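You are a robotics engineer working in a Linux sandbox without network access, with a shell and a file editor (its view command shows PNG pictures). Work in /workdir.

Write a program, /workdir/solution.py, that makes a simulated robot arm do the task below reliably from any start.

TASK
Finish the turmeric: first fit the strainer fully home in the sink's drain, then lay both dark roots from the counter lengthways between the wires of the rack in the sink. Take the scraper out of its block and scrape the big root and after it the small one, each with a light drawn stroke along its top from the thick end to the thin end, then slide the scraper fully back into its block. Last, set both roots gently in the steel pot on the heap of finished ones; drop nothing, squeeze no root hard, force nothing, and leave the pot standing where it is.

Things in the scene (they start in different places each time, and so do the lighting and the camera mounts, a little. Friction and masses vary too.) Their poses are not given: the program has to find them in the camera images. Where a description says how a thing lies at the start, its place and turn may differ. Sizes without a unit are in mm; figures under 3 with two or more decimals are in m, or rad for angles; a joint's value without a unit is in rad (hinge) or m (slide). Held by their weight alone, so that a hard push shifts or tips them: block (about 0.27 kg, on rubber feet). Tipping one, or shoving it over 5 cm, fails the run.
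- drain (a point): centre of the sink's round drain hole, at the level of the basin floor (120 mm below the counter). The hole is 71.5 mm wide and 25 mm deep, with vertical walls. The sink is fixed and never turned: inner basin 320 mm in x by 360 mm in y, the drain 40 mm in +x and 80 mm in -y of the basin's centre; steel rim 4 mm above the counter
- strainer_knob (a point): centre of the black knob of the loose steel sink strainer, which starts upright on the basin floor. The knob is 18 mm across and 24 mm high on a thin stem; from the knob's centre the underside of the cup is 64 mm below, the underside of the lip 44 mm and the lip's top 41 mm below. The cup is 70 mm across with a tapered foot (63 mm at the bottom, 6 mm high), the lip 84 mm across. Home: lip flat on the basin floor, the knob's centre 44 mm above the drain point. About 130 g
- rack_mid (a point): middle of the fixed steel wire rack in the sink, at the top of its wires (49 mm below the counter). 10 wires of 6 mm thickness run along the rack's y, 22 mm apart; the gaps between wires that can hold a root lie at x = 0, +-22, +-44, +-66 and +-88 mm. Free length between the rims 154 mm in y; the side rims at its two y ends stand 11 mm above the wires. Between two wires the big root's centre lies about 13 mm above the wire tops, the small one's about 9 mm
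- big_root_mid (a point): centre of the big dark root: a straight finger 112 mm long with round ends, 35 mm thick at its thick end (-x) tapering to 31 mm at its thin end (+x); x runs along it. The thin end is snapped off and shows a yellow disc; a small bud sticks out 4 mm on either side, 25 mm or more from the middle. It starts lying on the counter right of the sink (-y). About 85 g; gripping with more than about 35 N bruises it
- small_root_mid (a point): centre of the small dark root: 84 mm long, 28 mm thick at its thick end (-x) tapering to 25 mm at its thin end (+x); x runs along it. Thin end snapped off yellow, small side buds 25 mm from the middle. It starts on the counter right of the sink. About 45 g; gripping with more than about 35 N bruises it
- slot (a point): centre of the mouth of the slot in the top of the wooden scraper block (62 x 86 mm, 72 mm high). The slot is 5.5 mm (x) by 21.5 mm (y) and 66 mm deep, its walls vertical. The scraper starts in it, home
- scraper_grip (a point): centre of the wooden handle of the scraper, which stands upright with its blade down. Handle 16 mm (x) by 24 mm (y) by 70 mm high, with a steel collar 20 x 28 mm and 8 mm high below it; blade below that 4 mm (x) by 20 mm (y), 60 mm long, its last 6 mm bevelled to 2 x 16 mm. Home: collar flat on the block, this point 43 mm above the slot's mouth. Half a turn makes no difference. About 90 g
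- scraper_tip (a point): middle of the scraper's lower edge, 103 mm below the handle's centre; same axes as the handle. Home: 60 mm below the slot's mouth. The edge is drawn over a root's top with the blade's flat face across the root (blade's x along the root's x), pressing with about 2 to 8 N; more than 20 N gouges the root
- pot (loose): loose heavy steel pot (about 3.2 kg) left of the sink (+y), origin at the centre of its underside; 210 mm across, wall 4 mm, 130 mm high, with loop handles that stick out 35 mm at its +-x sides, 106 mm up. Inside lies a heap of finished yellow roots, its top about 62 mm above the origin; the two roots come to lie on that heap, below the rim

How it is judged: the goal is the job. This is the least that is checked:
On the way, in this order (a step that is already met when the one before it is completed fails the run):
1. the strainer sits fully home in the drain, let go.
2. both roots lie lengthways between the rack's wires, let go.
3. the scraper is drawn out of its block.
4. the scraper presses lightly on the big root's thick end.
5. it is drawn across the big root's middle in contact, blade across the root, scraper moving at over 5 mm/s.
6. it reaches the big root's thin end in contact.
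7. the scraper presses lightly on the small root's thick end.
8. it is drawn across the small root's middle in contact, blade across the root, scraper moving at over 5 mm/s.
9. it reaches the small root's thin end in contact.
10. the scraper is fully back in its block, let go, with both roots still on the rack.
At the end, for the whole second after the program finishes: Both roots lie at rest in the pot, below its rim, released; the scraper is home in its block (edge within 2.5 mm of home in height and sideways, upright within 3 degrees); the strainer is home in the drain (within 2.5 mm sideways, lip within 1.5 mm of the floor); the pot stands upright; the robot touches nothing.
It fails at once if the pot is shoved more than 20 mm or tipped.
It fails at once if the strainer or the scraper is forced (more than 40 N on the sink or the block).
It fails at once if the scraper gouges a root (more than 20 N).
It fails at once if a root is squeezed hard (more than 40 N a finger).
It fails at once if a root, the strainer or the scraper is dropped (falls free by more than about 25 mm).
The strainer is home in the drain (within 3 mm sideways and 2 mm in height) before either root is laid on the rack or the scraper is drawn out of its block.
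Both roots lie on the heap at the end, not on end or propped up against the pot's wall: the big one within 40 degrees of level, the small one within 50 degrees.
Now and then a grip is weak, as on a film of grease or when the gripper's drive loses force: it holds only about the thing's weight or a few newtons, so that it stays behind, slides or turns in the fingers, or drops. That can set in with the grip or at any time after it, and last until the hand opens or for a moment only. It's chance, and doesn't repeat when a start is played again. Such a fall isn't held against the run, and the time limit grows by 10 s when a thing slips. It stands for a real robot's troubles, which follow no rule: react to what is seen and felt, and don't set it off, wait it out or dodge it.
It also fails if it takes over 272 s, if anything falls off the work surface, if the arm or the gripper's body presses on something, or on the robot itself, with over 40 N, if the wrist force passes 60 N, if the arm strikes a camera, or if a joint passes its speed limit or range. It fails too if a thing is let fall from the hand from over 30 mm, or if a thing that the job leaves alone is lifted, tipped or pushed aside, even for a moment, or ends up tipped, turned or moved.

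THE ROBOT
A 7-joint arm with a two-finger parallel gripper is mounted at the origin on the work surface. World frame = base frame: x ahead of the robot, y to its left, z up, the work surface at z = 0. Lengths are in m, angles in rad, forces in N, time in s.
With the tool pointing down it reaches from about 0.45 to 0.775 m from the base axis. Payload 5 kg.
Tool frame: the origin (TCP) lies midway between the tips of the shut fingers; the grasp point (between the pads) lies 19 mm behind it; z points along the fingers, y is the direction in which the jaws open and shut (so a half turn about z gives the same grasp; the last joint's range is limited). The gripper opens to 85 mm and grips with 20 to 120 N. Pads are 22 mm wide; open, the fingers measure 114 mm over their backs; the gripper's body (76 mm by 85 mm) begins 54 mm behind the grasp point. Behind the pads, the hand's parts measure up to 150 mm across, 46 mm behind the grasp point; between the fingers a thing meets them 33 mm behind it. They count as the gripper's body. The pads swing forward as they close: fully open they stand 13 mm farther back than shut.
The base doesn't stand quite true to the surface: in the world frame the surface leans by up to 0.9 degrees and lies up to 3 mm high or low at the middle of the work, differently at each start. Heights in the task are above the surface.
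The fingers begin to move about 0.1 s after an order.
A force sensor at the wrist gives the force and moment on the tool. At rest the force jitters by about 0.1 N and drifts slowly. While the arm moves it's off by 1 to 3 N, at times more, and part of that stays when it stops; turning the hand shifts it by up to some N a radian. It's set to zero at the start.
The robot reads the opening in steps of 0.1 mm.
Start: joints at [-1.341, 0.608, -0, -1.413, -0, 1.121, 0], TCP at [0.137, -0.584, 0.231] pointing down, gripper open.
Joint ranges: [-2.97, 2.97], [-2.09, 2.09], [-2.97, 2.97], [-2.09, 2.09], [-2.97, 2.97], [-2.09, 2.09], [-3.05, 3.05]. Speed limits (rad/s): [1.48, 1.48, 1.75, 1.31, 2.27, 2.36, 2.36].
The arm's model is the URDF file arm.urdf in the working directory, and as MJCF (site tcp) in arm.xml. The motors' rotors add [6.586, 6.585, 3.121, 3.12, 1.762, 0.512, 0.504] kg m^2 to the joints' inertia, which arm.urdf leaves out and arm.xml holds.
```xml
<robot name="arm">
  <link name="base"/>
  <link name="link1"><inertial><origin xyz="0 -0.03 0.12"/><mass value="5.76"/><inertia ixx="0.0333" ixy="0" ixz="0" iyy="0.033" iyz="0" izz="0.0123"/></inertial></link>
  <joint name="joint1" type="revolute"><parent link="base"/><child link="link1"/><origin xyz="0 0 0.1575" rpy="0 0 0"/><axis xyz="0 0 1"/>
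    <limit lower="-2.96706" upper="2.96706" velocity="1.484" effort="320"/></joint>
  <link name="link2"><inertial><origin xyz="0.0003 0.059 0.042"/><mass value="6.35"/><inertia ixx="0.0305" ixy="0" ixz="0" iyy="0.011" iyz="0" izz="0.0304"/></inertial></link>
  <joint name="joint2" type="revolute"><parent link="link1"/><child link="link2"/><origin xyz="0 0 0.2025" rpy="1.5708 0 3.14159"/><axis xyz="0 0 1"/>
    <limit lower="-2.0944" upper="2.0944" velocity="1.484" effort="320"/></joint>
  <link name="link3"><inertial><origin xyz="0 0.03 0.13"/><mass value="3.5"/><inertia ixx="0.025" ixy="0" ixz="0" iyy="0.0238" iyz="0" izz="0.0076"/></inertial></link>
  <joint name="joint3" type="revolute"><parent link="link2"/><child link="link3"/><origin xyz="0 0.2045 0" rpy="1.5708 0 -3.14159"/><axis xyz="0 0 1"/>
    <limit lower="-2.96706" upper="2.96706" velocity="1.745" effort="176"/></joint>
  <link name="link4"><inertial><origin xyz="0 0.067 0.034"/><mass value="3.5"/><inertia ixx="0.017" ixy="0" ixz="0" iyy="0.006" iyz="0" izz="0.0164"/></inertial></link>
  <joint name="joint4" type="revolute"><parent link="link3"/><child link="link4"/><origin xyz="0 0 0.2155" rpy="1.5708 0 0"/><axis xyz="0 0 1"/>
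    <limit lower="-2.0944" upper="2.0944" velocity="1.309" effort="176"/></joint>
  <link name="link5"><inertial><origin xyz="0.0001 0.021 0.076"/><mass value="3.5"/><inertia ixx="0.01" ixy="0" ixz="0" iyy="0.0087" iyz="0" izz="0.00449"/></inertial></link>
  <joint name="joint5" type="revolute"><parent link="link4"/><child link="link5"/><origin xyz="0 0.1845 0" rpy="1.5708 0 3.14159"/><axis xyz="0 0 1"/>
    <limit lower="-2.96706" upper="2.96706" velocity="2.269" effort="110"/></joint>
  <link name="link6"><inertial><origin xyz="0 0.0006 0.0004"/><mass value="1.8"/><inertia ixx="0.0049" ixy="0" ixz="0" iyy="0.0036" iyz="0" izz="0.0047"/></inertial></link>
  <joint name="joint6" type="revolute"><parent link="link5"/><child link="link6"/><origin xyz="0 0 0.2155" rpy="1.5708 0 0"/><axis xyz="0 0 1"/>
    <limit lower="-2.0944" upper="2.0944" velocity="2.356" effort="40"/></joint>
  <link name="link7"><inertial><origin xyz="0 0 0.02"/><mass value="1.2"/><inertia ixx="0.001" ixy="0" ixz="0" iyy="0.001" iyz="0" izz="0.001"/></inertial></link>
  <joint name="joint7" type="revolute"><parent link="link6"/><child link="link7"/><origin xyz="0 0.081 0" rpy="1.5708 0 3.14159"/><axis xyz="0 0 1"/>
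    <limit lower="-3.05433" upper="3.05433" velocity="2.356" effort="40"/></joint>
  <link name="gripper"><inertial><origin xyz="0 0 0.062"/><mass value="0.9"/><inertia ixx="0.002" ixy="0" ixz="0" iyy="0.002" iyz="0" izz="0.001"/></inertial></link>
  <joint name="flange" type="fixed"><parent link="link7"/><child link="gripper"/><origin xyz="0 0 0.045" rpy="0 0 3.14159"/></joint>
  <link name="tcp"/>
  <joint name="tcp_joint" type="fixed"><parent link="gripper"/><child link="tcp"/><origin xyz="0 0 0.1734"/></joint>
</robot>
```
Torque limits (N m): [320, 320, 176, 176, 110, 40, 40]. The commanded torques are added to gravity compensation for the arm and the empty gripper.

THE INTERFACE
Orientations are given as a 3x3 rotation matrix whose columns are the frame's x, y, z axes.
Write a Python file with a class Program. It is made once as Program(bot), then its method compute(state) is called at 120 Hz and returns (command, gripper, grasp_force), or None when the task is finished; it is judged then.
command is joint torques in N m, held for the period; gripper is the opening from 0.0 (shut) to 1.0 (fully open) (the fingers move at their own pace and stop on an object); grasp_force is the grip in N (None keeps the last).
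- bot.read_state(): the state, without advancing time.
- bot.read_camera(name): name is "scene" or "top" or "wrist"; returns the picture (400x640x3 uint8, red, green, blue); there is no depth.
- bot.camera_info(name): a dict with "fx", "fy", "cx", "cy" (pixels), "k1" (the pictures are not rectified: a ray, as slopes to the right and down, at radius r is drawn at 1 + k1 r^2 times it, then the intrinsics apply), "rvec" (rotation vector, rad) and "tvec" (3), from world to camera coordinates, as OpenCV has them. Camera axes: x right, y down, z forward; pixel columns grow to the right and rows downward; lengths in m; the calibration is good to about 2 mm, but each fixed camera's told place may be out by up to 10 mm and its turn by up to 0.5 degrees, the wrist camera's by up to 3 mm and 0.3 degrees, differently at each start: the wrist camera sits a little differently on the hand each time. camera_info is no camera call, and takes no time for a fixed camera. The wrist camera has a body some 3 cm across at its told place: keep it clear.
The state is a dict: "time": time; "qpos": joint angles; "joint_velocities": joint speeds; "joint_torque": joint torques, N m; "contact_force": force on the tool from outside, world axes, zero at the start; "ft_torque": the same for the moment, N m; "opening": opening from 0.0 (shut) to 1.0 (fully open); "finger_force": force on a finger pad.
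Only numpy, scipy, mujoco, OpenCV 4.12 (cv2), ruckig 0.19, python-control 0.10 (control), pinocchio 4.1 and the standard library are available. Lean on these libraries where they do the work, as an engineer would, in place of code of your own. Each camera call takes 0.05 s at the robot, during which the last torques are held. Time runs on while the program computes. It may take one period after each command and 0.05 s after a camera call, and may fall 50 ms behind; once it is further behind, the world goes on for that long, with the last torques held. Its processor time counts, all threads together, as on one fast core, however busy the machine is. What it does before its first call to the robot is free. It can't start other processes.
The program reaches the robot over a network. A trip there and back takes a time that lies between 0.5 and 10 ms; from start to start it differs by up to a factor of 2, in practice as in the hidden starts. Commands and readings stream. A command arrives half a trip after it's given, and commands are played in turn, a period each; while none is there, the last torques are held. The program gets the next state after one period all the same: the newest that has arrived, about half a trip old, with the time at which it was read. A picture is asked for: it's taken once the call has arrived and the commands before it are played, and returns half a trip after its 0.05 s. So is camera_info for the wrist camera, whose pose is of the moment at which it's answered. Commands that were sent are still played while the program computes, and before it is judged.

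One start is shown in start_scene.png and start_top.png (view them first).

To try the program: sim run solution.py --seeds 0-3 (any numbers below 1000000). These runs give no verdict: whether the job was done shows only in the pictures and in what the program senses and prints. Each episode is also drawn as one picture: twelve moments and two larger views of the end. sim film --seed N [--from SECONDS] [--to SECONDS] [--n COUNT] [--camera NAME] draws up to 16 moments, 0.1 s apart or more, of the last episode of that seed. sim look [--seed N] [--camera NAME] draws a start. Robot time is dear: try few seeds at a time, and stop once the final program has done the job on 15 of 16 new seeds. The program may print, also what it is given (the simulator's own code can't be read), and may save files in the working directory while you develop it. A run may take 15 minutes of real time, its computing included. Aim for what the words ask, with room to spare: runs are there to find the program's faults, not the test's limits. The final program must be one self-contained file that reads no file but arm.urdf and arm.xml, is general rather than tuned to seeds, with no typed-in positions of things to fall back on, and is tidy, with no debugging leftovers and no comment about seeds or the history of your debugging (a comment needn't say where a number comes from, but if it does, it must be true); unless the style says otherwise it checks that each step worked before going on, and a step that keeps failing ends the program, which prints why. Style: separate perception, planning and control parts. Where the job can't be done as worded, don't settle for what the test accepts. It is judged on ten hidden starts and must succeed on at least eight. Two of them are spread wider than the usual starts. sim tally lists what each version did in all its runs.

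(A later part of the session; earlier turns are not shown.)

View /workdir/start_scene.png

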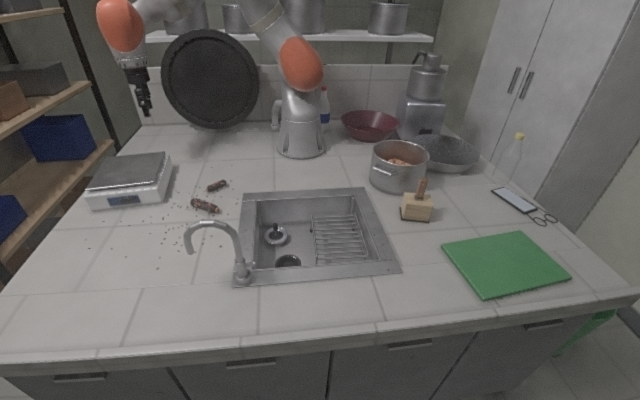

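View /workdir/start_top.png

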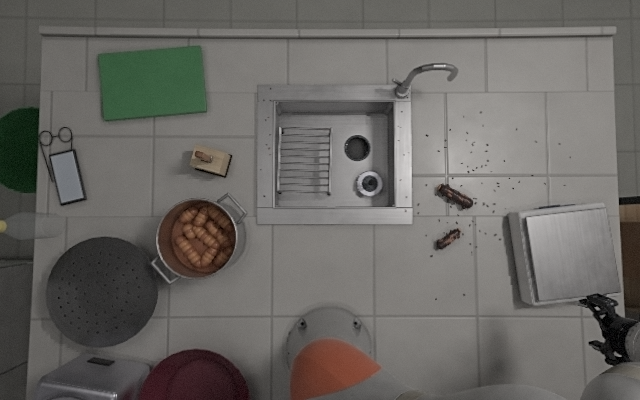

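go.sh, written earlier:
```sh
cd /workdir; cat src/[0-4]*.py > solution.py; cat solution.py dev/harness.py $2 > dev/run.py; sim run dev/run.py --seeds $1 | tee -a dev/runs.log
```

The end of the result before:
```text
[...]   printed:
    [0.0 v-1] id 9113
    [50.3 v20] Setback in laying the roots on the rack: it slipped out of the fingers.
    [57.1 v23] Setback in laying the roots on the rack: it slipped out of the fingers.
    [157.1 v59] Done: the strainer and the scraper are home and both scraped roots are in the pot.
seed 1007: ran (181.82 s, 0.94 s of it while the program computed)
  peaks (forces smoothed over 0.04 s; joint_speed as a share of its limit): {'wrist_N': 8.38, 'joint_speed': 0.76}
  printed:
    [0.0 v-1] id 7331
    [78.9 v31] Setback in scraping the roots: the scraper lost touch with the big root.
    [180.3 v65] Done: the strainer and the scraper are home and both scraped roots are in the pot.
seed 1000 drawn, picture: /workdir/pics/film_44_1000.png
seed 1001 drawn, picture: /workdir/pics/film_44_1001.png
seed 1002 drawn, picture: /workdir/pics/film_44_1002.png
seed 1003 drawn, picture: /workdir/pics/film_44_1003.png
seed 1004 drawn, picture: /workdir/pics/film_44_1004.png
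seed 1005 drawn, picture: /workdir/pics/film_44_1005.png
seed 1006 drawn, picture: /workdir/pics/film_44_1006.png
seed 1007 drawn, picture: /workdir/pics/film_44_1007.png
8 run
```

```bash
cd /workdir; grep "v3[01]\]" dev/data/7331.txt; grep "v19\]\|v2[0-3]\]" dev/data/9113.txt | grep -v disc;  dev/py dev/stat.py 2503 8765 3768 2258 673 9437 9113 7331 | grep -v disc; dev/py - <<'E'
from lib import *
L,V=load(7331);L2,V2=load(9113)
o=[]
for l,a,b,cols in((L,72,80,(9,6,11,8)),(L2,49,59,(11,10,9))):
    k=(l[:,0]>a)&(l[:,0]<b);plot(l[k,0],[(str(c),l[k,c]) for c in cols],'dev/p.png',H=150);o.append(cv2.imread('dev/p.png'))
cv2.imwrite('dev/p.png',np.vstack(o))
E
```

View /workdir/dev/p.png

View /workdir/dev/m.png

```text
[73.8 v30] scraper True [ 0.     0.    -0.012] edge [0.    0.    0.091] slip 0.0000 [0.374 0.735] None
[75.6 v30] touch False moved [ 0.     0.    -0.033] Fz -0.4..1.0 Fxy 0.7 ff 58.4 open 0.0153
[78.2 v30] touch False moved [ 0.      0.     -0.0139] Fz -0.5..0.3 Fxy 0.5 ff 58.4 open 0.0153
[78.9 v31] scraper True [ 0.     0.    -0.012] edge [0.    0.    0.091] slip 0.0000 [0.374 0.736] None
[78.9 v31] >>> Setback in scraping the roots: the scraper lost touch with the big root.
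[45.9 v19] spot_root 0.8983 sma c[ 0.3536 -0.3946  0.0133] a[-0.64  0.77  0.  ] q0.00
[45.9 v19] fit_root sma c[ 0.3544 -0.3963  0.0093] a[ 0.68 -0.73 -0.  ] q0.84
[48.5 v19] touch False moved [ 0.     0.    -0.022] Fz -0.0..0.9 Fxy 0.7 ff 0.0 open 0.0425
[49.4 v19] grip None moved [0. 0. 0.] Fz -0.0..5.7 Fxy 0.7 ff 24.7 open 0.0268
[50.3 v20] >>> Setback in laying the roots on the rack: it slipped out of the fingers.
[52.8 v22] spot_root 0.9099 sma c[ 0.3534 -0.3973  0.0093] a[-0.64  0.77  0.  ] q0.00
[52.8 v22] fit_root sma c[ 0.353  -0.3956  0.01  ] a[ 0.66 -0.75  0.  ] q0.84
[55.5 v22] touch False moved [ 0.     0.    -0.022] Fz -0.3..0.8 Fxy 0.6 ff 0.0 open 0.0425
[56.1 v22] grip None moved [0. 0. 0.] Fz -0.2..5.1 Fxy 0.9 ff 24.6 open 0.0258
[57.1 v23] >>> Setback in laying the roots on the rack: it slipped out of the fingers.
2503 rootff 27 Fzmax 10 stroke ['3.0..6.3', '2.9..6.5'] cal [0.98] str 0.84 blk 0.78 rise ['-0.0056 q0.83', '-0.0059 q0.85'] pot [1.0]
    spot [0.92 0.92 0.86 0.85 0.86 0.88 0.89 0.89 0.89 0.88 0.89 0.87 0.85 0.88 0.89] q [0.84, 0.86, 0.85, 0.81, 0.87, 0.88, 0.82, 0.82, 0.85, 0.84, 0.79]
     ['a[0.7  0.71 0.  ]', 'a[0.72 0.67 0.19]'] ['c[0.0021 0.     0.0056] a[1. 0. 0.] slip 0.0176']
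8765 rootff 24 Fzmax 9 stroke ['3.0..6.3', '2.6..6.6'] cal [0.98] str 0.89 blk 0.77 rise ['-0.0033 q0.73', '-0.0033 q0.68'] pot [1.0]
    spot [0.88 0.89 0.88 0.9  0.88 0.84 0.85 0.85 0.86 0.72 0.85 0.88 0.73 0.87 0.71] q [0.85, 0.88, 0.86, 0.87, 0.72, 0.79, 0.89, 0.84, 0.86, 0.76, 0.7]
     ['a[ 0.69  0.72 -0.  ]', 'a[ 0.37  0.83 -0.41]'] []
3768 rootff 27 Fzmax 10 stroke ['2.9..6.2', '2.4..6.3'] cal [0.98] str 0.92 blk 0.84 rise ['-0.0020 q0.76', '-0.0024 q0.75'] pot [1.0]
    spot [0.93 0.92 0.88 0.86 0.88 0.91 0.87 0.91 0.83 0.91 0.83 0.84 0.85 0.88] q [0.82, 0.82, 0.88, 0.73, 0.86, 0.83, 0.77, 0.84, 0.65, 0.74]
     ['a[ 0.83  0.53 -0.16]', 'a[-0.97  0.25 -0.  ]'] []
2258 rootff 24 Fzmax 11 stroke ['2.5..6.4', '3.1..6.3'] cal [0.98] str 0.86 blk 0.76 rise ['-0.0030 q0.76', '-0.0034 q0.80'] pot [1.0]
    spot [0.93 0.96 0.87 0.87 0.87 0.93 0.88 0.94 0.86 0.93 0.87 0.87 0.85 0.9 ] q [0.75, 0.81, 0.89, 0.76, 0.88, 0.8, 0.88, 0.85, 0.68, 0.77]
     ['a[0.69 0.73 0.  ]', 'a[1.   0.03 0.  ]'] []
673 rootff 25 Fzmax 10 stroke ['2.4..6.3', '2.4..6.2'] cal [0.98] str 0.86 blk 0.85 rise ['-0.0030 q0.82', '-0.0032 q0.70'] pot [1.0]
    spot [0.95 0.96 0.89 0.91 0.89 0.91 0.89 0.92 0.9  0.91 0.9  0.89 0.85 0.89] q [0.81, 0.9, 0.86, 0.86, 0.84, 0.9, 0.77, 0.84, 0.67, 0.6]
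     ['a[0.73 0.66 0.16]', 'a[-0.35 -0.94  0.  ]'] []
9437 rootff 25 Fzmax 12 stroke ['2.6..6.3', '2.3..6.3'] cal [0.97] str 0.92 blk 0.84 rise ['-0.0036 q0.87', '-0.0036 q0.87'] pot [1.0]
    spot [0.95 0.94 0.89 0.9  0.89 0.91 0.87 0.92 0.89 0.91 0.91 0.87 0.82 0.83] q [0.87, 0.86, 0.84, 0.77, 0.83, 0.86, 0.8, 0.82, 0.6, 0.7]
     ['a[0.66 0.75 0.  ]', 'a[0.98 0.13 0.15]'] []
9113 rootff 25 Fzmax 10 stroke ['2.6..6.3', '2.9..6.1'] cal [0.98] str 0.87 blk 0.74 rise ['-0.0050 q0.72', '-0.0061 q0.69'] pot [1.0]
    spot [0.92 0.97 0.88 0.91 0.88 0.92 0.9  0.91 0.91 0.94 0.86 0.93 0.83 0.87 0.74 0.78] q [0.74, 0.85, 0.84, 0.84, 0.88, 0.8, 0.88, 0.85, 0.7, 0.82, 0.47, 0.59]
     ['a[0.63 0.75 0.19]', 'a[0.99 0.1  0.  ]'] []
7331 rootff 25 Fzmax 12 stroke ['2.9..6.4', '2.6..6.3'] cal [0.99] str 0.92 blk 0.73 rise ['0.0021 q0.74', '-0.0035 q0.68', '-0.0036 q0.68'] pot [1.0]
    spot [0.9  0.95 0.88 0.88 0.88 0.89 0.9  0.89 0.76 0.9  0.77 0.91 0.88 0.79 0.86 0.78] q [0.86, 0.78, 0.86, 0.64, 0.85, 0.7, 0.86, 0.78, 0.8, 0.84, 0.73, 0.88]
     ['a[ 0.7   0.71 -0.  ]', 'a[0.86 0.01 0.5 ]'] []
```

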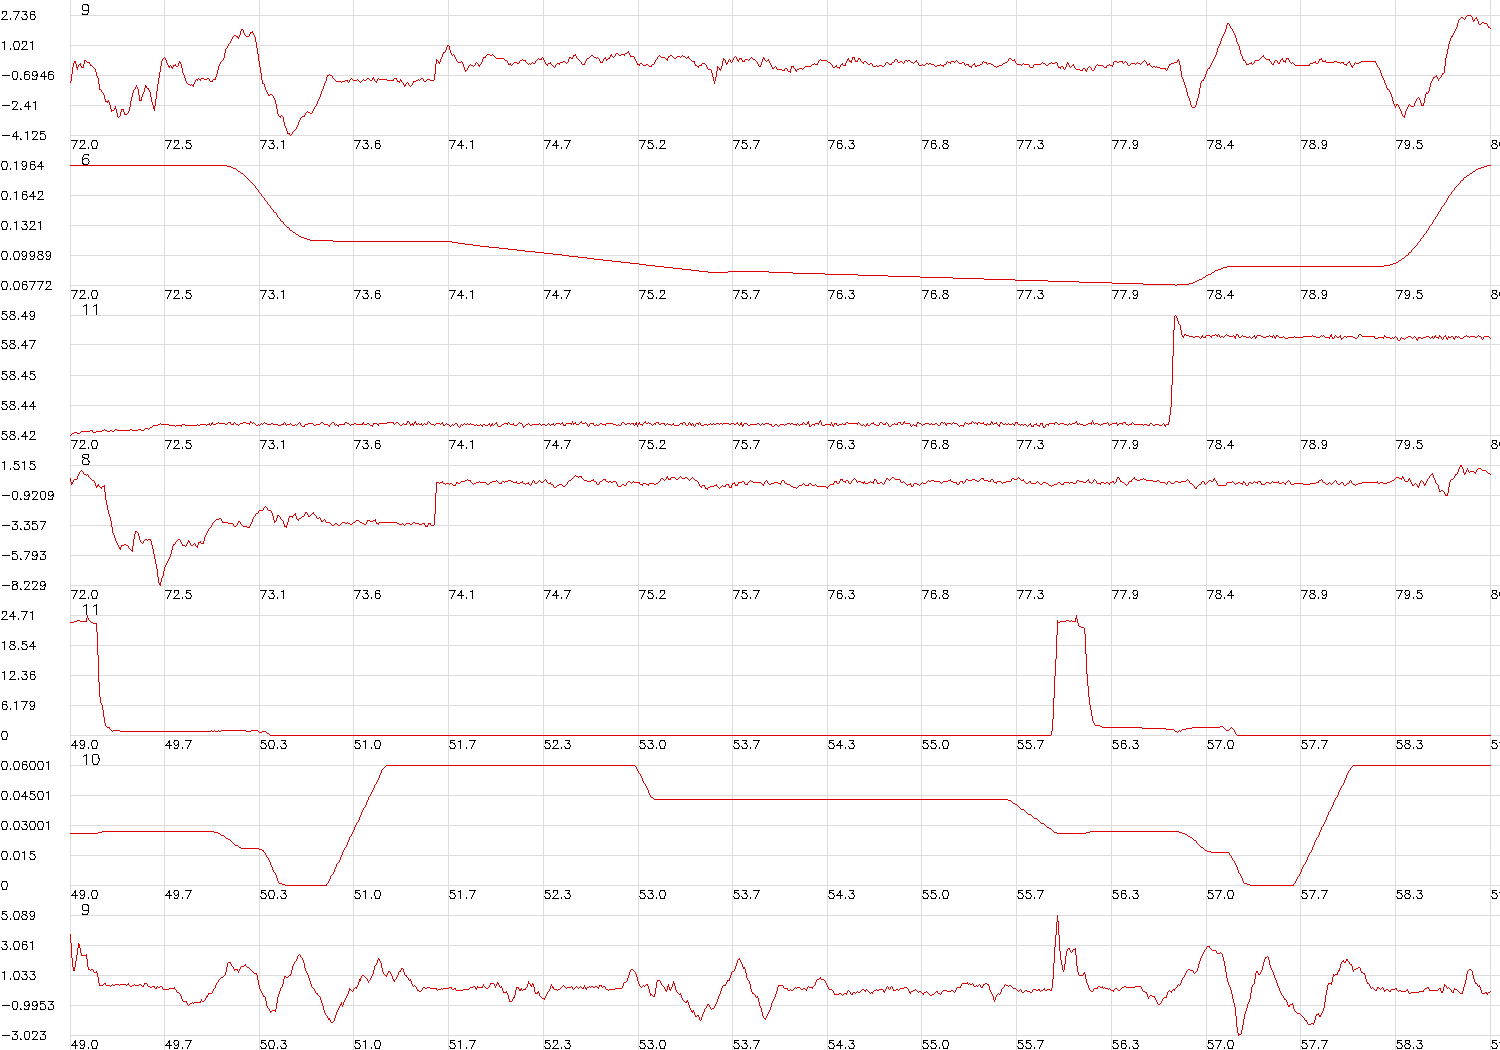

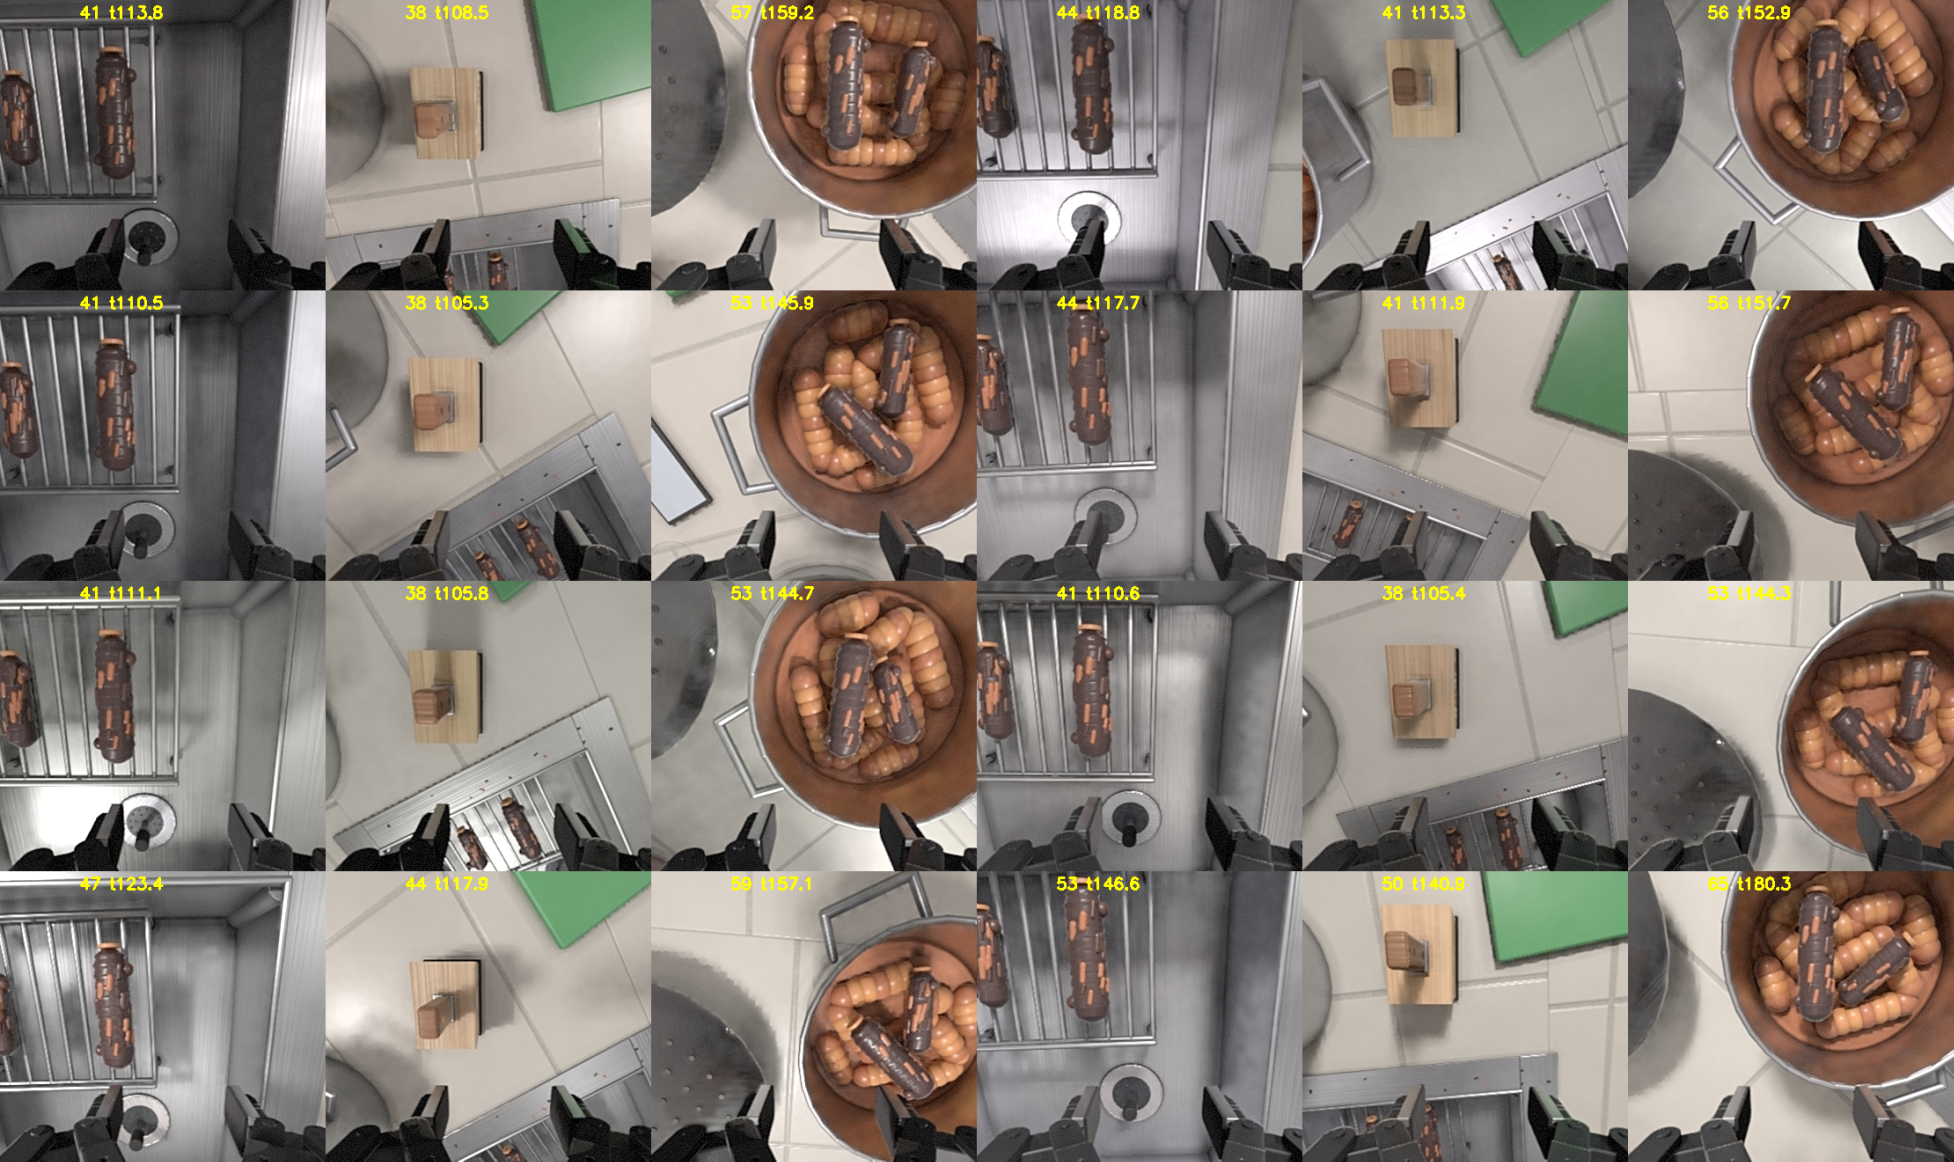

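```bash
cd /workdir; cat > dev/t8.py <<'E'
from lib import *
import lib,re
_fo=fit_outlines;Q=[0,0]
def fo(m,*a,**k):
    x,q=_fo(m,*a,**k);Q[:]=q,m(x),x;return x,q
lib.fit_outlines=fo;o=[];E=[]
for f in sorted(glob.glob('dev/data/*.txt')):
    s=open(f).read();ms=re.findall(r'v(\d+)\] fit_block P\[(.*?)\]',s)
    if not ms:continue
    L,V=load(os.path.basename(f)[:-4]);k=int(ms[0][0]);h=HeldScraper(V[k+1],Pose(np.array([0,0,-.012]),np.array([[0,1,0],[1,0,0],[0,0,-1.]])))
    off=h.seen-h._bearings(h.first);zt=V[k+1].tool.p[2]-.031+(off[1]-off[0]+.012)/3;row=[]
    for k,p in ms:
        k=int(k);p=np.array(p.split(),float);vs=V[k-1:k+1];r=fit_block(vs,spot_block(vs,np.r_[p[:2],.072],.1,np.array([9,9,.13])));row.append('%.1f(%.1f)'%((r.p[2]-zt)*1e3,Q[2][4]*1e3));E.append(r.p[2]-zt)
        if '7331' in f:mark(Q[1]);o+=vs
    print(f[9:],*row,end=' | ')
print('\n',np.mean(E),np.std(E),min(E),max(E));sheet(o[:4],4,crop=(60,240,220,400),z=2.7)
E
dev/py dev/t8.py
```

View /workdir/dev/m.png

```text
109.txt -1.4(0.1) -2.7(0.4) | 1243.txt -0.9(0.1) -1.0(0.1) | 1798.txt 1.4(-0.0) 2.0(-0.1) | 2258.txt -0.8(-0.0) -0.4(-0.1) | 2297.txt -0.2(-0.4) 0.4(-0.5) | 2503.txt 3.2(-0.7) 4.3(-0.9) | 25065.txt -0.6(0.0) | 2574.txt -0.4(0.0) 4.1(-0.7) | 3036.txt -2.0(0.4) -1.3(0.2) -1.3(0.2) | 3768.txt 0.2(-0.0) 0.6(-0.1) | 3840.txt 0.6(-0.0) 0.0(0.1) | 3871.txt -0.8(0.4) 0.0(0.2) | 4061.txt -0.8(0.4) -0.6(0.3) | 5066.txt 1.5(0.3) 1.6(0.2) | 509.txt -0.1(-0.2) 0.6(-0.4) | 5205.txt 0.2(0.2) 0.9(0.0) | 5298.txt -3.6(0.7) 0.1(0.0) 0.4(0.0) | 5490.txt 2.9(-0.0) 2.2(0.2) 2.0(0.2) | 5560.txt 1.0(0.2) 0.6(0.3) 0.6(0.3) | 5775.txt -2.0(0.5) -0.8(0.2) | 588.txt -0.2(0.3) -0.4(0.2) -1.0(0.4) -0.7(0.4) | 6229.txt 0.1(-0.1) 0.2(-0.2) | 673.txt -1.3(-0.1) -1.3(-0.1) | 6980.txt 2.0(0.1) 0.6(0.2) | 7331.txt -6.2(1.2) -0.3(0.2) -0.4(0.3) | 7750.txt -0.7(0.8) 2.6(0.8) | 8765.txt -0.4(-0.0) -0.3(-0.1) | 9113.txt 0.7(0.2) 1.2(0.4) | 9303.txt -0.6(-0.1) -0.6(-0.0) -0.3(-0.1) | 9308.txt -0.7(0.3) 0.9(0.0) 1.6(-0.1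) | 9437.txt 0.4(-0.1) 0.3(-0.1) | 9664.txt 1.0(-0.1) 1.8(-0.3) | 
 0.00010851389194707262 0.0015927476814458293 -0.00616933924371163 0.004336388891595586
```

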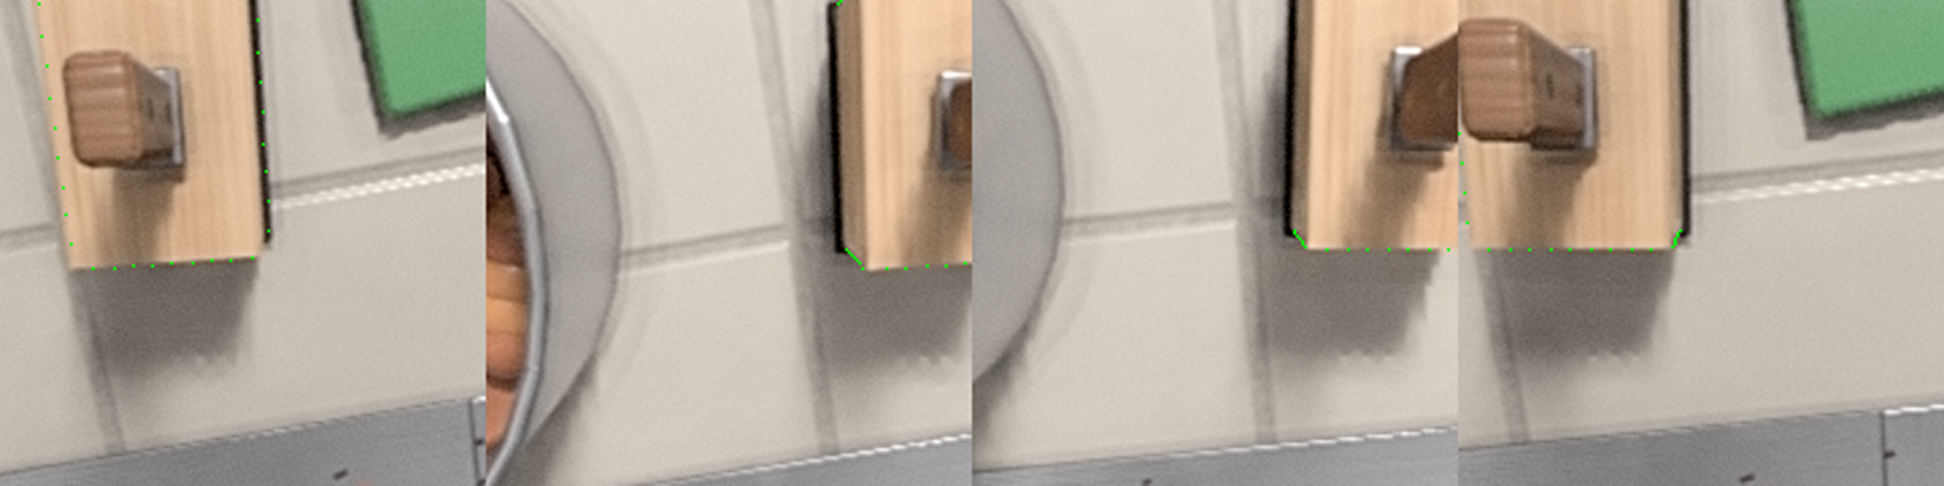

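```bash
cd /workdir; dev/py - <<'E'
from ed import *
block(1,'        lines = [box_outline(view, "warm", block','    if quality < 0.5:\n        raise StepFailed("the scraper\'s block was','''        lines = [box_outline(view, "warm", block, BLOCK_HALF) for view in views]
        for line in lines:
            # The rubber foot is wider than the wood; only edges seen well clear of it count.
            foot = line.view.project(block.apply(BOX_POINTS * BLOCK_HALF * (1, 1, 0))
                                     - BLOCK_HALF[2] * UP)
            line.visible &= ((line.uv - foot) * line.normal).sum(axis=1) > 5
        return lines

    x, quality = fit_outlines(model, np.r_[rough.p, heading(rough.R[:, 0])],
                              [0.02, 0.02, 0.01, 0.3], (14, 7, 3, 2))
''')
sub(3,'''        grasp = Pose(home.p - 0.012 * UP, pointing_down(yaw))''','''        grasp = Pose(home.p - 0.011 * UP, pointing_down(yaw))''')
sub(3,'''        yield from arm.move(grasp, speed=0.06)
        yield from arm.tare()
''','''        yield from arm.move(grasp.shifted(0.006 * UP), speed=0.06)
        yield from arm.tare()
        if (yield from arm.touch(0.006, 0.012)):
            raise StepFailed("the hand met the scraper's handle")
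''')
sub(3,"arm.touch(0.014, 0.006, threshold=1.5)","arm.touch(0.018, 0.006, threshold=1.5)")
sub(3,"rise < 0.002","rise < 0.003")
sub(3,'''                cost += 400 * max(0, 0.008 - room) + 2 * scene.crowding(points, scene.roots)
''','''                cost += 25000 * max(0, 0.008 - room) ** 2 + scene.crowding(points, scene.roots)
''')
E
dev/py dev/t8.py | tail -1
cat > dev/t9.py <<'E'
from lib import *
import types
arm=Arm({'qpos':np.array([0,.7,0,-1.5,0,.94,-1.5])})
j=Job.__new__(Job);j.arm=arm;s=j.scene=Scene();j.hand=Hand(arm,types.SimpleNamespace(mount=Pose(np.array([.075,-.008,-.144]),None)),s)
s.drain=np.array([.61,-.08,-.12]);s.slot=Pose(np.array([.64,.28,.072]),np.eye(3))
def run(g):
    try:
        while 1:next(g)
    except StopIteration as e:return e.value
g=np.random.default_rng(0)
for pot in ([.38,.4,.13],[.27,.34,.13]):
    s.pot=np.array(pot);bad=[];rm=[]
    for k in range(30):
        c=np.r_[g.uniform(-.025,.025,2),-.055];a=g.uniform(0.2,1.5);B=BIG_ROOT.at(s.pot+c,direction(a));s.roots={'big root':B};o=round(abs(c@direction(a+np.pi/2))*1e3)
        try:p=run(j.heap_seat(SMALL_ROOT));rm.append((o,round(1e3*level_distance(SMALL_ROOT.at(p.p,p.R[:,0]).spine()[:,None],B.spine()).min()),*np.int32(-1e3*p.local(s.pot)[:2]).tolist()))
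        except StepFailed:bad.append(o)
    print(pot,bad,sorted(rm))
E
dev/py dev/t9.py; sed -i 's/row.append(.*);E.append(r.p\[2\]-zt)/E.append(r.p[2]-zt);row.append("%.1f,%.1f q%.2f"%(*(r.local(p)[:2]*1e3),Q[0]))/' dev/t8.py; dev/py dev/t8.py
```

```text
[0.38, 0.4, 0.13] [] [(1, 20, 32, -22), (1, 21, 31, 22), (3, 20, 32, 22), (4, 22, 31, 22), (4, 22, 32, -22), (5, 25, 32, -22), (6, 24, 32, -22), (7, 25, 31, -22), (7, 25, 31, 22), (8, 28, 31, -22), (9, 25, 32, -22), (9, 27, 31, -22), (9, 27, 32, 22), (11, 27, 31, 22), (13, 32, 32, -22), (13, 32, 32, -22), (16, 35, 31, -22), (17, 35, 32, -22), (17, 36, 32, 22), (21, 33, 31, 14), (21, 50, 0, 30), (22, 47, 0, -29), (22, 51, 0, 29), (24, 51, 0, 30), (24, 52, 0, -30), (25, 51, 0, 30), (26, 54, 0, -30), (27, 53, 0, 30), (27, 55, 0, 29), (28, 55, 0, -30)]
[0.27, 0.34, 0.13] [] [(1, 1, 20, 0), (2, 2, 32, 7), (6, 24, 31, -22), (6, 26, 31, 22), (7, 26, 31, 22), (9, 26, 31, -22), (9, 27, 31, -22), (9, 27, 32, 22), (10, 30, 32, 22), (11, 28, 32, 22), (11, 30, 31, -22), (11, 30, 31, 22), (12, 29, 31, -22), (12, 29, 31, 22), (12, 30, 31, -22), (13, 26, 32, -15), (13, 32, 31, -22), (14, 28, 32, 15), (15, 29, 32, -15), (16, 30, 32, 15), (17, 37, 31, -22), (18, 41, 32, 22), (19, 39, 32, -22), (20, 38, 32, -22), (21, 44, 32, 22), (22, 50, 0, 29), (22, 52, 0, -29), (23, 37, 32, 15), (26, 43, 0, -29), (26, 53, 0, 29)]
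109.txt -0.1,0.1 q0.89 0.1,0.2 q0.93 | 1243.txt 0.2,-0.1 q0.91 0.0,0.0 q0.94 | 1798.txt -0.3,0.0 q0.89 -0.4,-0.1 q0.91 | 2258.txt -0.2,0.2 q0.89 -0.1,0.1 q0.89 | 2297.txt -0.2,-0.1 q0.93 -0.1,-0.2 q0.87 | 2503.txt 0.1,-0.2 q0.91 0.1,-0.3 q0.89 | 25065.txt 0.1,-0.0 q0.93 | 2574.txt -0.2,0.0 q0.91 -0.8,-0.2 q0.87 | 3036.txt -0.0,0.4 q0.96 -0.1,-0.0 q0.98 -0.1,-0.1 q0.98 | 3768.txt -0.1,0.1 q0.91 -0.1,0.0 q0.93 | 3840.txt 0.0,-0.0 q1.00 0.0,0.0 q0.94 | 3871.txt 0.1,0.0 q0.93 -0.0,0.1 q0.93 | 4061.txt 0.2,0.0 q0.83 -0.0,-0.0 q0.94 | 5066.txt -0.1,0.3 q0.78 -0.5,-0.0 q0.89 | 509.txt -0.3,0.0 q0.91 0.2,-0.2 q0.94 | 5205.txt -0.1,0.1 q0.93 0.0,0.1 q0.91 | 5298.txt -1.2,0.1 q0.94 -0.0,0.0 q0.91 -0.1,0.0 q0.93 | 5490.txt 0.2,0.0 q0.93 0.0,0.1 q0.93 0.0,0.1 q0.91 | 5560.txt 0.1,0.1 q0.96 0.2,-0.1 q0.94 0.0,-0.1 q0.93 | 5775.txt 0.0,0.0 q0.87 0.0,0.0 q0.94 | 588.txt -0.0,0.1 q0.94 -0.0,0.1 q0.94 0.1,0.2 q0.94 0.0,0.1 q0.94 | 6229.txt 0.1,0.0 q0.91 0.1,-0.1 q0.93 | 673.txt -0.0,0.0 q0.94 -0.0,-0.1 q0.94 | 6980.txt -0.1,0.0 q0.89 0.1,-0.0 q0.81 | 7331.txt -1.6,-0.1 q0.91 -0.3,0.0 q0.83 -0.5,-0.0 q0.83 | 7750.txt -0.1,0.2 q0.87 0.4,0.3 q0.89 | 8765.txt 0.1,-0.0 q0.89 0.2,-0.0 q0.93 | 9113.txt -0.6,-1.0 q0.87 -1.1,-1.3 q0.92 | 9303.txt 0.1,-0.1 q0.87 -0.2,0.0 q0.91 -0.1,0.1 q0.93 | 9308.txt -0.1,4.6 q0.78 -0.1,-0.0 q0.89 -0.1,-0.0 q0.89 | 9437.txt -0.0,0.1 q0.93 0.1,0.0 q0.93 | 9664.txt -0.2,-0.1 q0.93 -0.2,-0.1 q0.93 | 
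 0.000379102457414525 0.0014427707294603523 -0.0019506006399200443 0.006622240618191902
Traceback (most recent call last):
  File "/workdir/dev/t8.py", line 13, in <module>
    k=int(k);p=np.array(p.split(),float);vs=V[k-1:k+1];r=fit_block(vs,spot_block(vs,np.r_[p[:2],.072],.1,np.array([9,9,.13])));row.append('%.1f(%.1f)'%((r.p[2]-zt)*1e3,Q[2][4]*1e3));E.append(r.p[2]-zt)
                                                                                                                                                                        ~~~~^^^
IndexError: index 4 is out of bounds for axis 0 with size 4
```

```bash
cd /workdir && cat dev/t8.py && grep -n "def fit_block" -A95 src/1_perc.py; cat dev/go.sh
```

```bash
cd /workdir && cat src/4_prog.py
```

```text
from lib import *
import lib,re
_fo=fit_outlines;Q=[0,0]
def fo(m,*a,**k):
    x,q=_fo(m,*a,**k);Q[:]=q,m(x),x;return x,q
lib.fit_outlines=fo;o=[];E=[]
for f in sorted(glob.glob('dev/data/*.txt')):
    s=open(f).read();ms=re.findall(r'v(\d+)\] fit_block P\[(.*?)\]',s)
    if not ms:continue
    L,V=load(os.path.basename(f)[:-4]);k=int(ms[0][0]);h=HeldScraper(V[k+1],Pose(np.array([0,0,-.012]),np.array([[0,1,0],[1,0,0],[0,0,-1.]])))
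    off=h.seen-h._bearings(h.first);zt=V[k+1].tool.p[2]-.031+(off[1]-off[0]+.012)/3;row=[]
    for k,p in ms:
        k=int(k);p=np.array(p.split(),float);vs=V[k-1:k+1];r=fit_block(vs,spot_block(vs,np.r_[p[:2],.072],.1,np.array([9,9,.13])));E.append(r.p[2]-zt);row.append("%.1f,%.1f q%.2f"%(*(r.local(p)[:2]*1e3),Q[0]))
        if '7331' in f:mark(Q[1]);o+=vs
    print(f[9:],*row,end=' | ')
print('\n',np.mean(E),np.std(E),min(E),max(E));sheet(o[:4],4,crop=(60,240,220,400),z=2.7)
555:def fit_block(views, rough):
556-    """Pose of the slot's mouth, from the silhouette of the block."""
557-    def model(x):
558-        block = Pose(x[:3] - BLOCK_HALF[2] * UP, turn(x[3] * UP))
559-        lines = [box_outline(view, "warm", block, BLOCK_HALF) for view in views]
560-        for line in lines:
561-            # The rubber foot is wider than the wood; only edges seen well clear of it count.
562-            foot = line.view.project(block.apply(BOX_POINTS * BLOCK_HALF * (1, 1, 0))
563-                                     - BLOCK_HALF[2] * UP)
564-            line.visible &= ((line.uv - foot) * line.normal).sum(axis=1) > 5
565-        return lines
566-
567-    x, quality = fit_outlines(model, np.r_[rough.p, heading(rough.R[:, 0])],
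568-                              [0.02, 0.02, 0.01, 0.3], (14, 7, 3, 2))
569-    if quality < 0.5:
570-        raise StepFailed("the scraper's block was not recognised")
571-    return Pose(x[:3], turn(x[3] * UP))
572-
573-
574-def scraper_rise(views, slot):
575-    """How far above home the scraper stands in its slot, or None if it is not there."""
576-    def model(x):
577-        handle = slot.shifted(x + HANDLE_OVER_SLOT * UP)
578-        return [box_outline(view, "handle", handle, HANDLE_HALF - 0.0005) for view in views]
579-
580-    x, quality = fit_outlines(model, np.zeros(3), [0.001, 0.001, 0.01], (10, 5, 3), tolerance=2)
581-    return x[2] if quality > 0.3 else None
582-
583-
584-class HeldScraper:
585-    """Follows the scraper's pose in the tool frame by the bearings of its handle's two ends."""
586-    CORNERS = np.array(list(product((0,), (-1, 1), (-1, 1)))) * (HANDLE_HALF - 0.001)
587-
588-    def __init__(self, view, pose):
589-        self.first = self.pose = pose
590-        self.eye = view.tool.local(view.camera.p)
591-        self.seen = self._seen_bearings(view)
592-        if self.seen is None or abs(self.seen - self._bearings(pose))[0] > 0.025:
593-            raise StepFailed("the scraper's handle is not where it should be between the fingers")
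594-        self.offset = np.clip(self.seen - self._bearings(pose), -0.025, (0.025, 0))
595-
596-    def _bearings(self, pose):
597-        rays = pose.apply(self.CORNERS) - self.eye
598-        bearings = np.arctan2(-rays[:, 0], rays[:, 2])
599-        return np.array([bearings.min(), bearings.max()])
600-
601-    def _seen_bearings(self, view):
602-        """Where the wood begins and ends along the line midway between the fingers."""
603-        bearings = np.arange(0.0, 0.8, 0.001)
604-        to_pads = GRASP_POINT - self.eye
605-        rays = np.c_[-np.sin(bearings), 0 * bearings, np.cos(bearings)]
606-        arc = self.eye * (1, 0, 1) + np.linalg.norm(to_pads) * rays
607-        strip = view.tool.apply([arc + y * EY for y in np.linspace(-0.004, 0.004, 7)])
608-        red, yellow, shade = (np.median(gaussian_filter1d(view.at(c, strip), 1.5, axis=1), axis=0)
609-                              for c in ("red", "yellow", "shade"))
610-        lit = minimum_filter1d(shade, 17) > np.log(75)   # deep shadow has no colour
611-        middle = np.searchsorted(bearings, np.arctan2(-to_pads[0], to_pads[2] + 0.015))
612-        wood = np.clip((np.minimum(red, 1.6 * yellow) - 0.014) / 0.012, -1, 1) * lit
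613-        top = middle + np.cumsum(wood[middle:-10]).argmax()
614-        top += gaussian_filter1d(red, 2, order=1)[top - 20:top + 5].argmin() - 20
615-        # The collar shows as a dip in colour against the wood just before it.
616-        colour = red + yellow
617-        dips = np.flatnonzero(((colour < 0.7 * np.roll(colour, -25)) & lit)[:middle - 25])
618-        if not dips.size or wood[dips[-1]:top].sum() < 40:
619-            return None
620-        return bearings[[dips[-1], top]]
621-
622-    def update(self, view, resting_on=None):
623-        """Returns whether the handle is still between the fingers.
624-
625-        resting_on is the height of a surface that the edge is felt to stand on.
626-        """
627-        seen = self._seen_bearings(view)
628-        if seen is None:
629-            return False
630-        # The collar's end has steel behind it wherever the hand is, so it alone tells a slip.
631-        if abs(seen[0] - self.seen[0]) < 0.005 and resting_on is None:
632-            return True
633-
634-        def residuals(x):
635-            pose = slipped(x, GRASP_POINT) @ self.first
636-            collar, top = (self._bearings(pose) + self.offset - seen) / 0.001
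637-            felt = 0
638-            if resting_on is not None:
639-                felt = ((view.tool @ pose).apply(-HANDLE_TO_EDGE * UP)[2] - resting_on) / 0.0007
640-                top = np.arcsinh(top)
641-            return np.r_[collar, top, felt, x / (0.002, 0.015, 0.2)]
642-
643-        x = least_squares(residuals, np.zeros(3), x_scale=(0.001, 0.001, 0.02)).x
644-        self.seen, self.pose = seen, slipped(x, GRASP_POINT) @ self.first
645-        return True
646-
647-    @property
648-    def edge(self):
649-        return self.pose.apply(-HANDLE_TO_EDGE * UP)
650-
cd /workdir; cat src/[0-4]*.py > solution.py; cat solution.py dev/harness.py $2 > dev/run.py; sim run dev/run.py --seeds $1 | tee -a dev/runs.log
```

```text


class Program:
    def __init__(self, bot):
        self.arm = Arm(bot.read_state())
        self.steps = Job(bot, self.arm).run()

    def compute(self, state):
        self.arm.sense(state)
        try:
            next(self.steps)
        except StopIteration:
            return None
        except JobFailed as failure:
            print(f"Stopped: {failure}")
            return None
        return self.arm.command()
```

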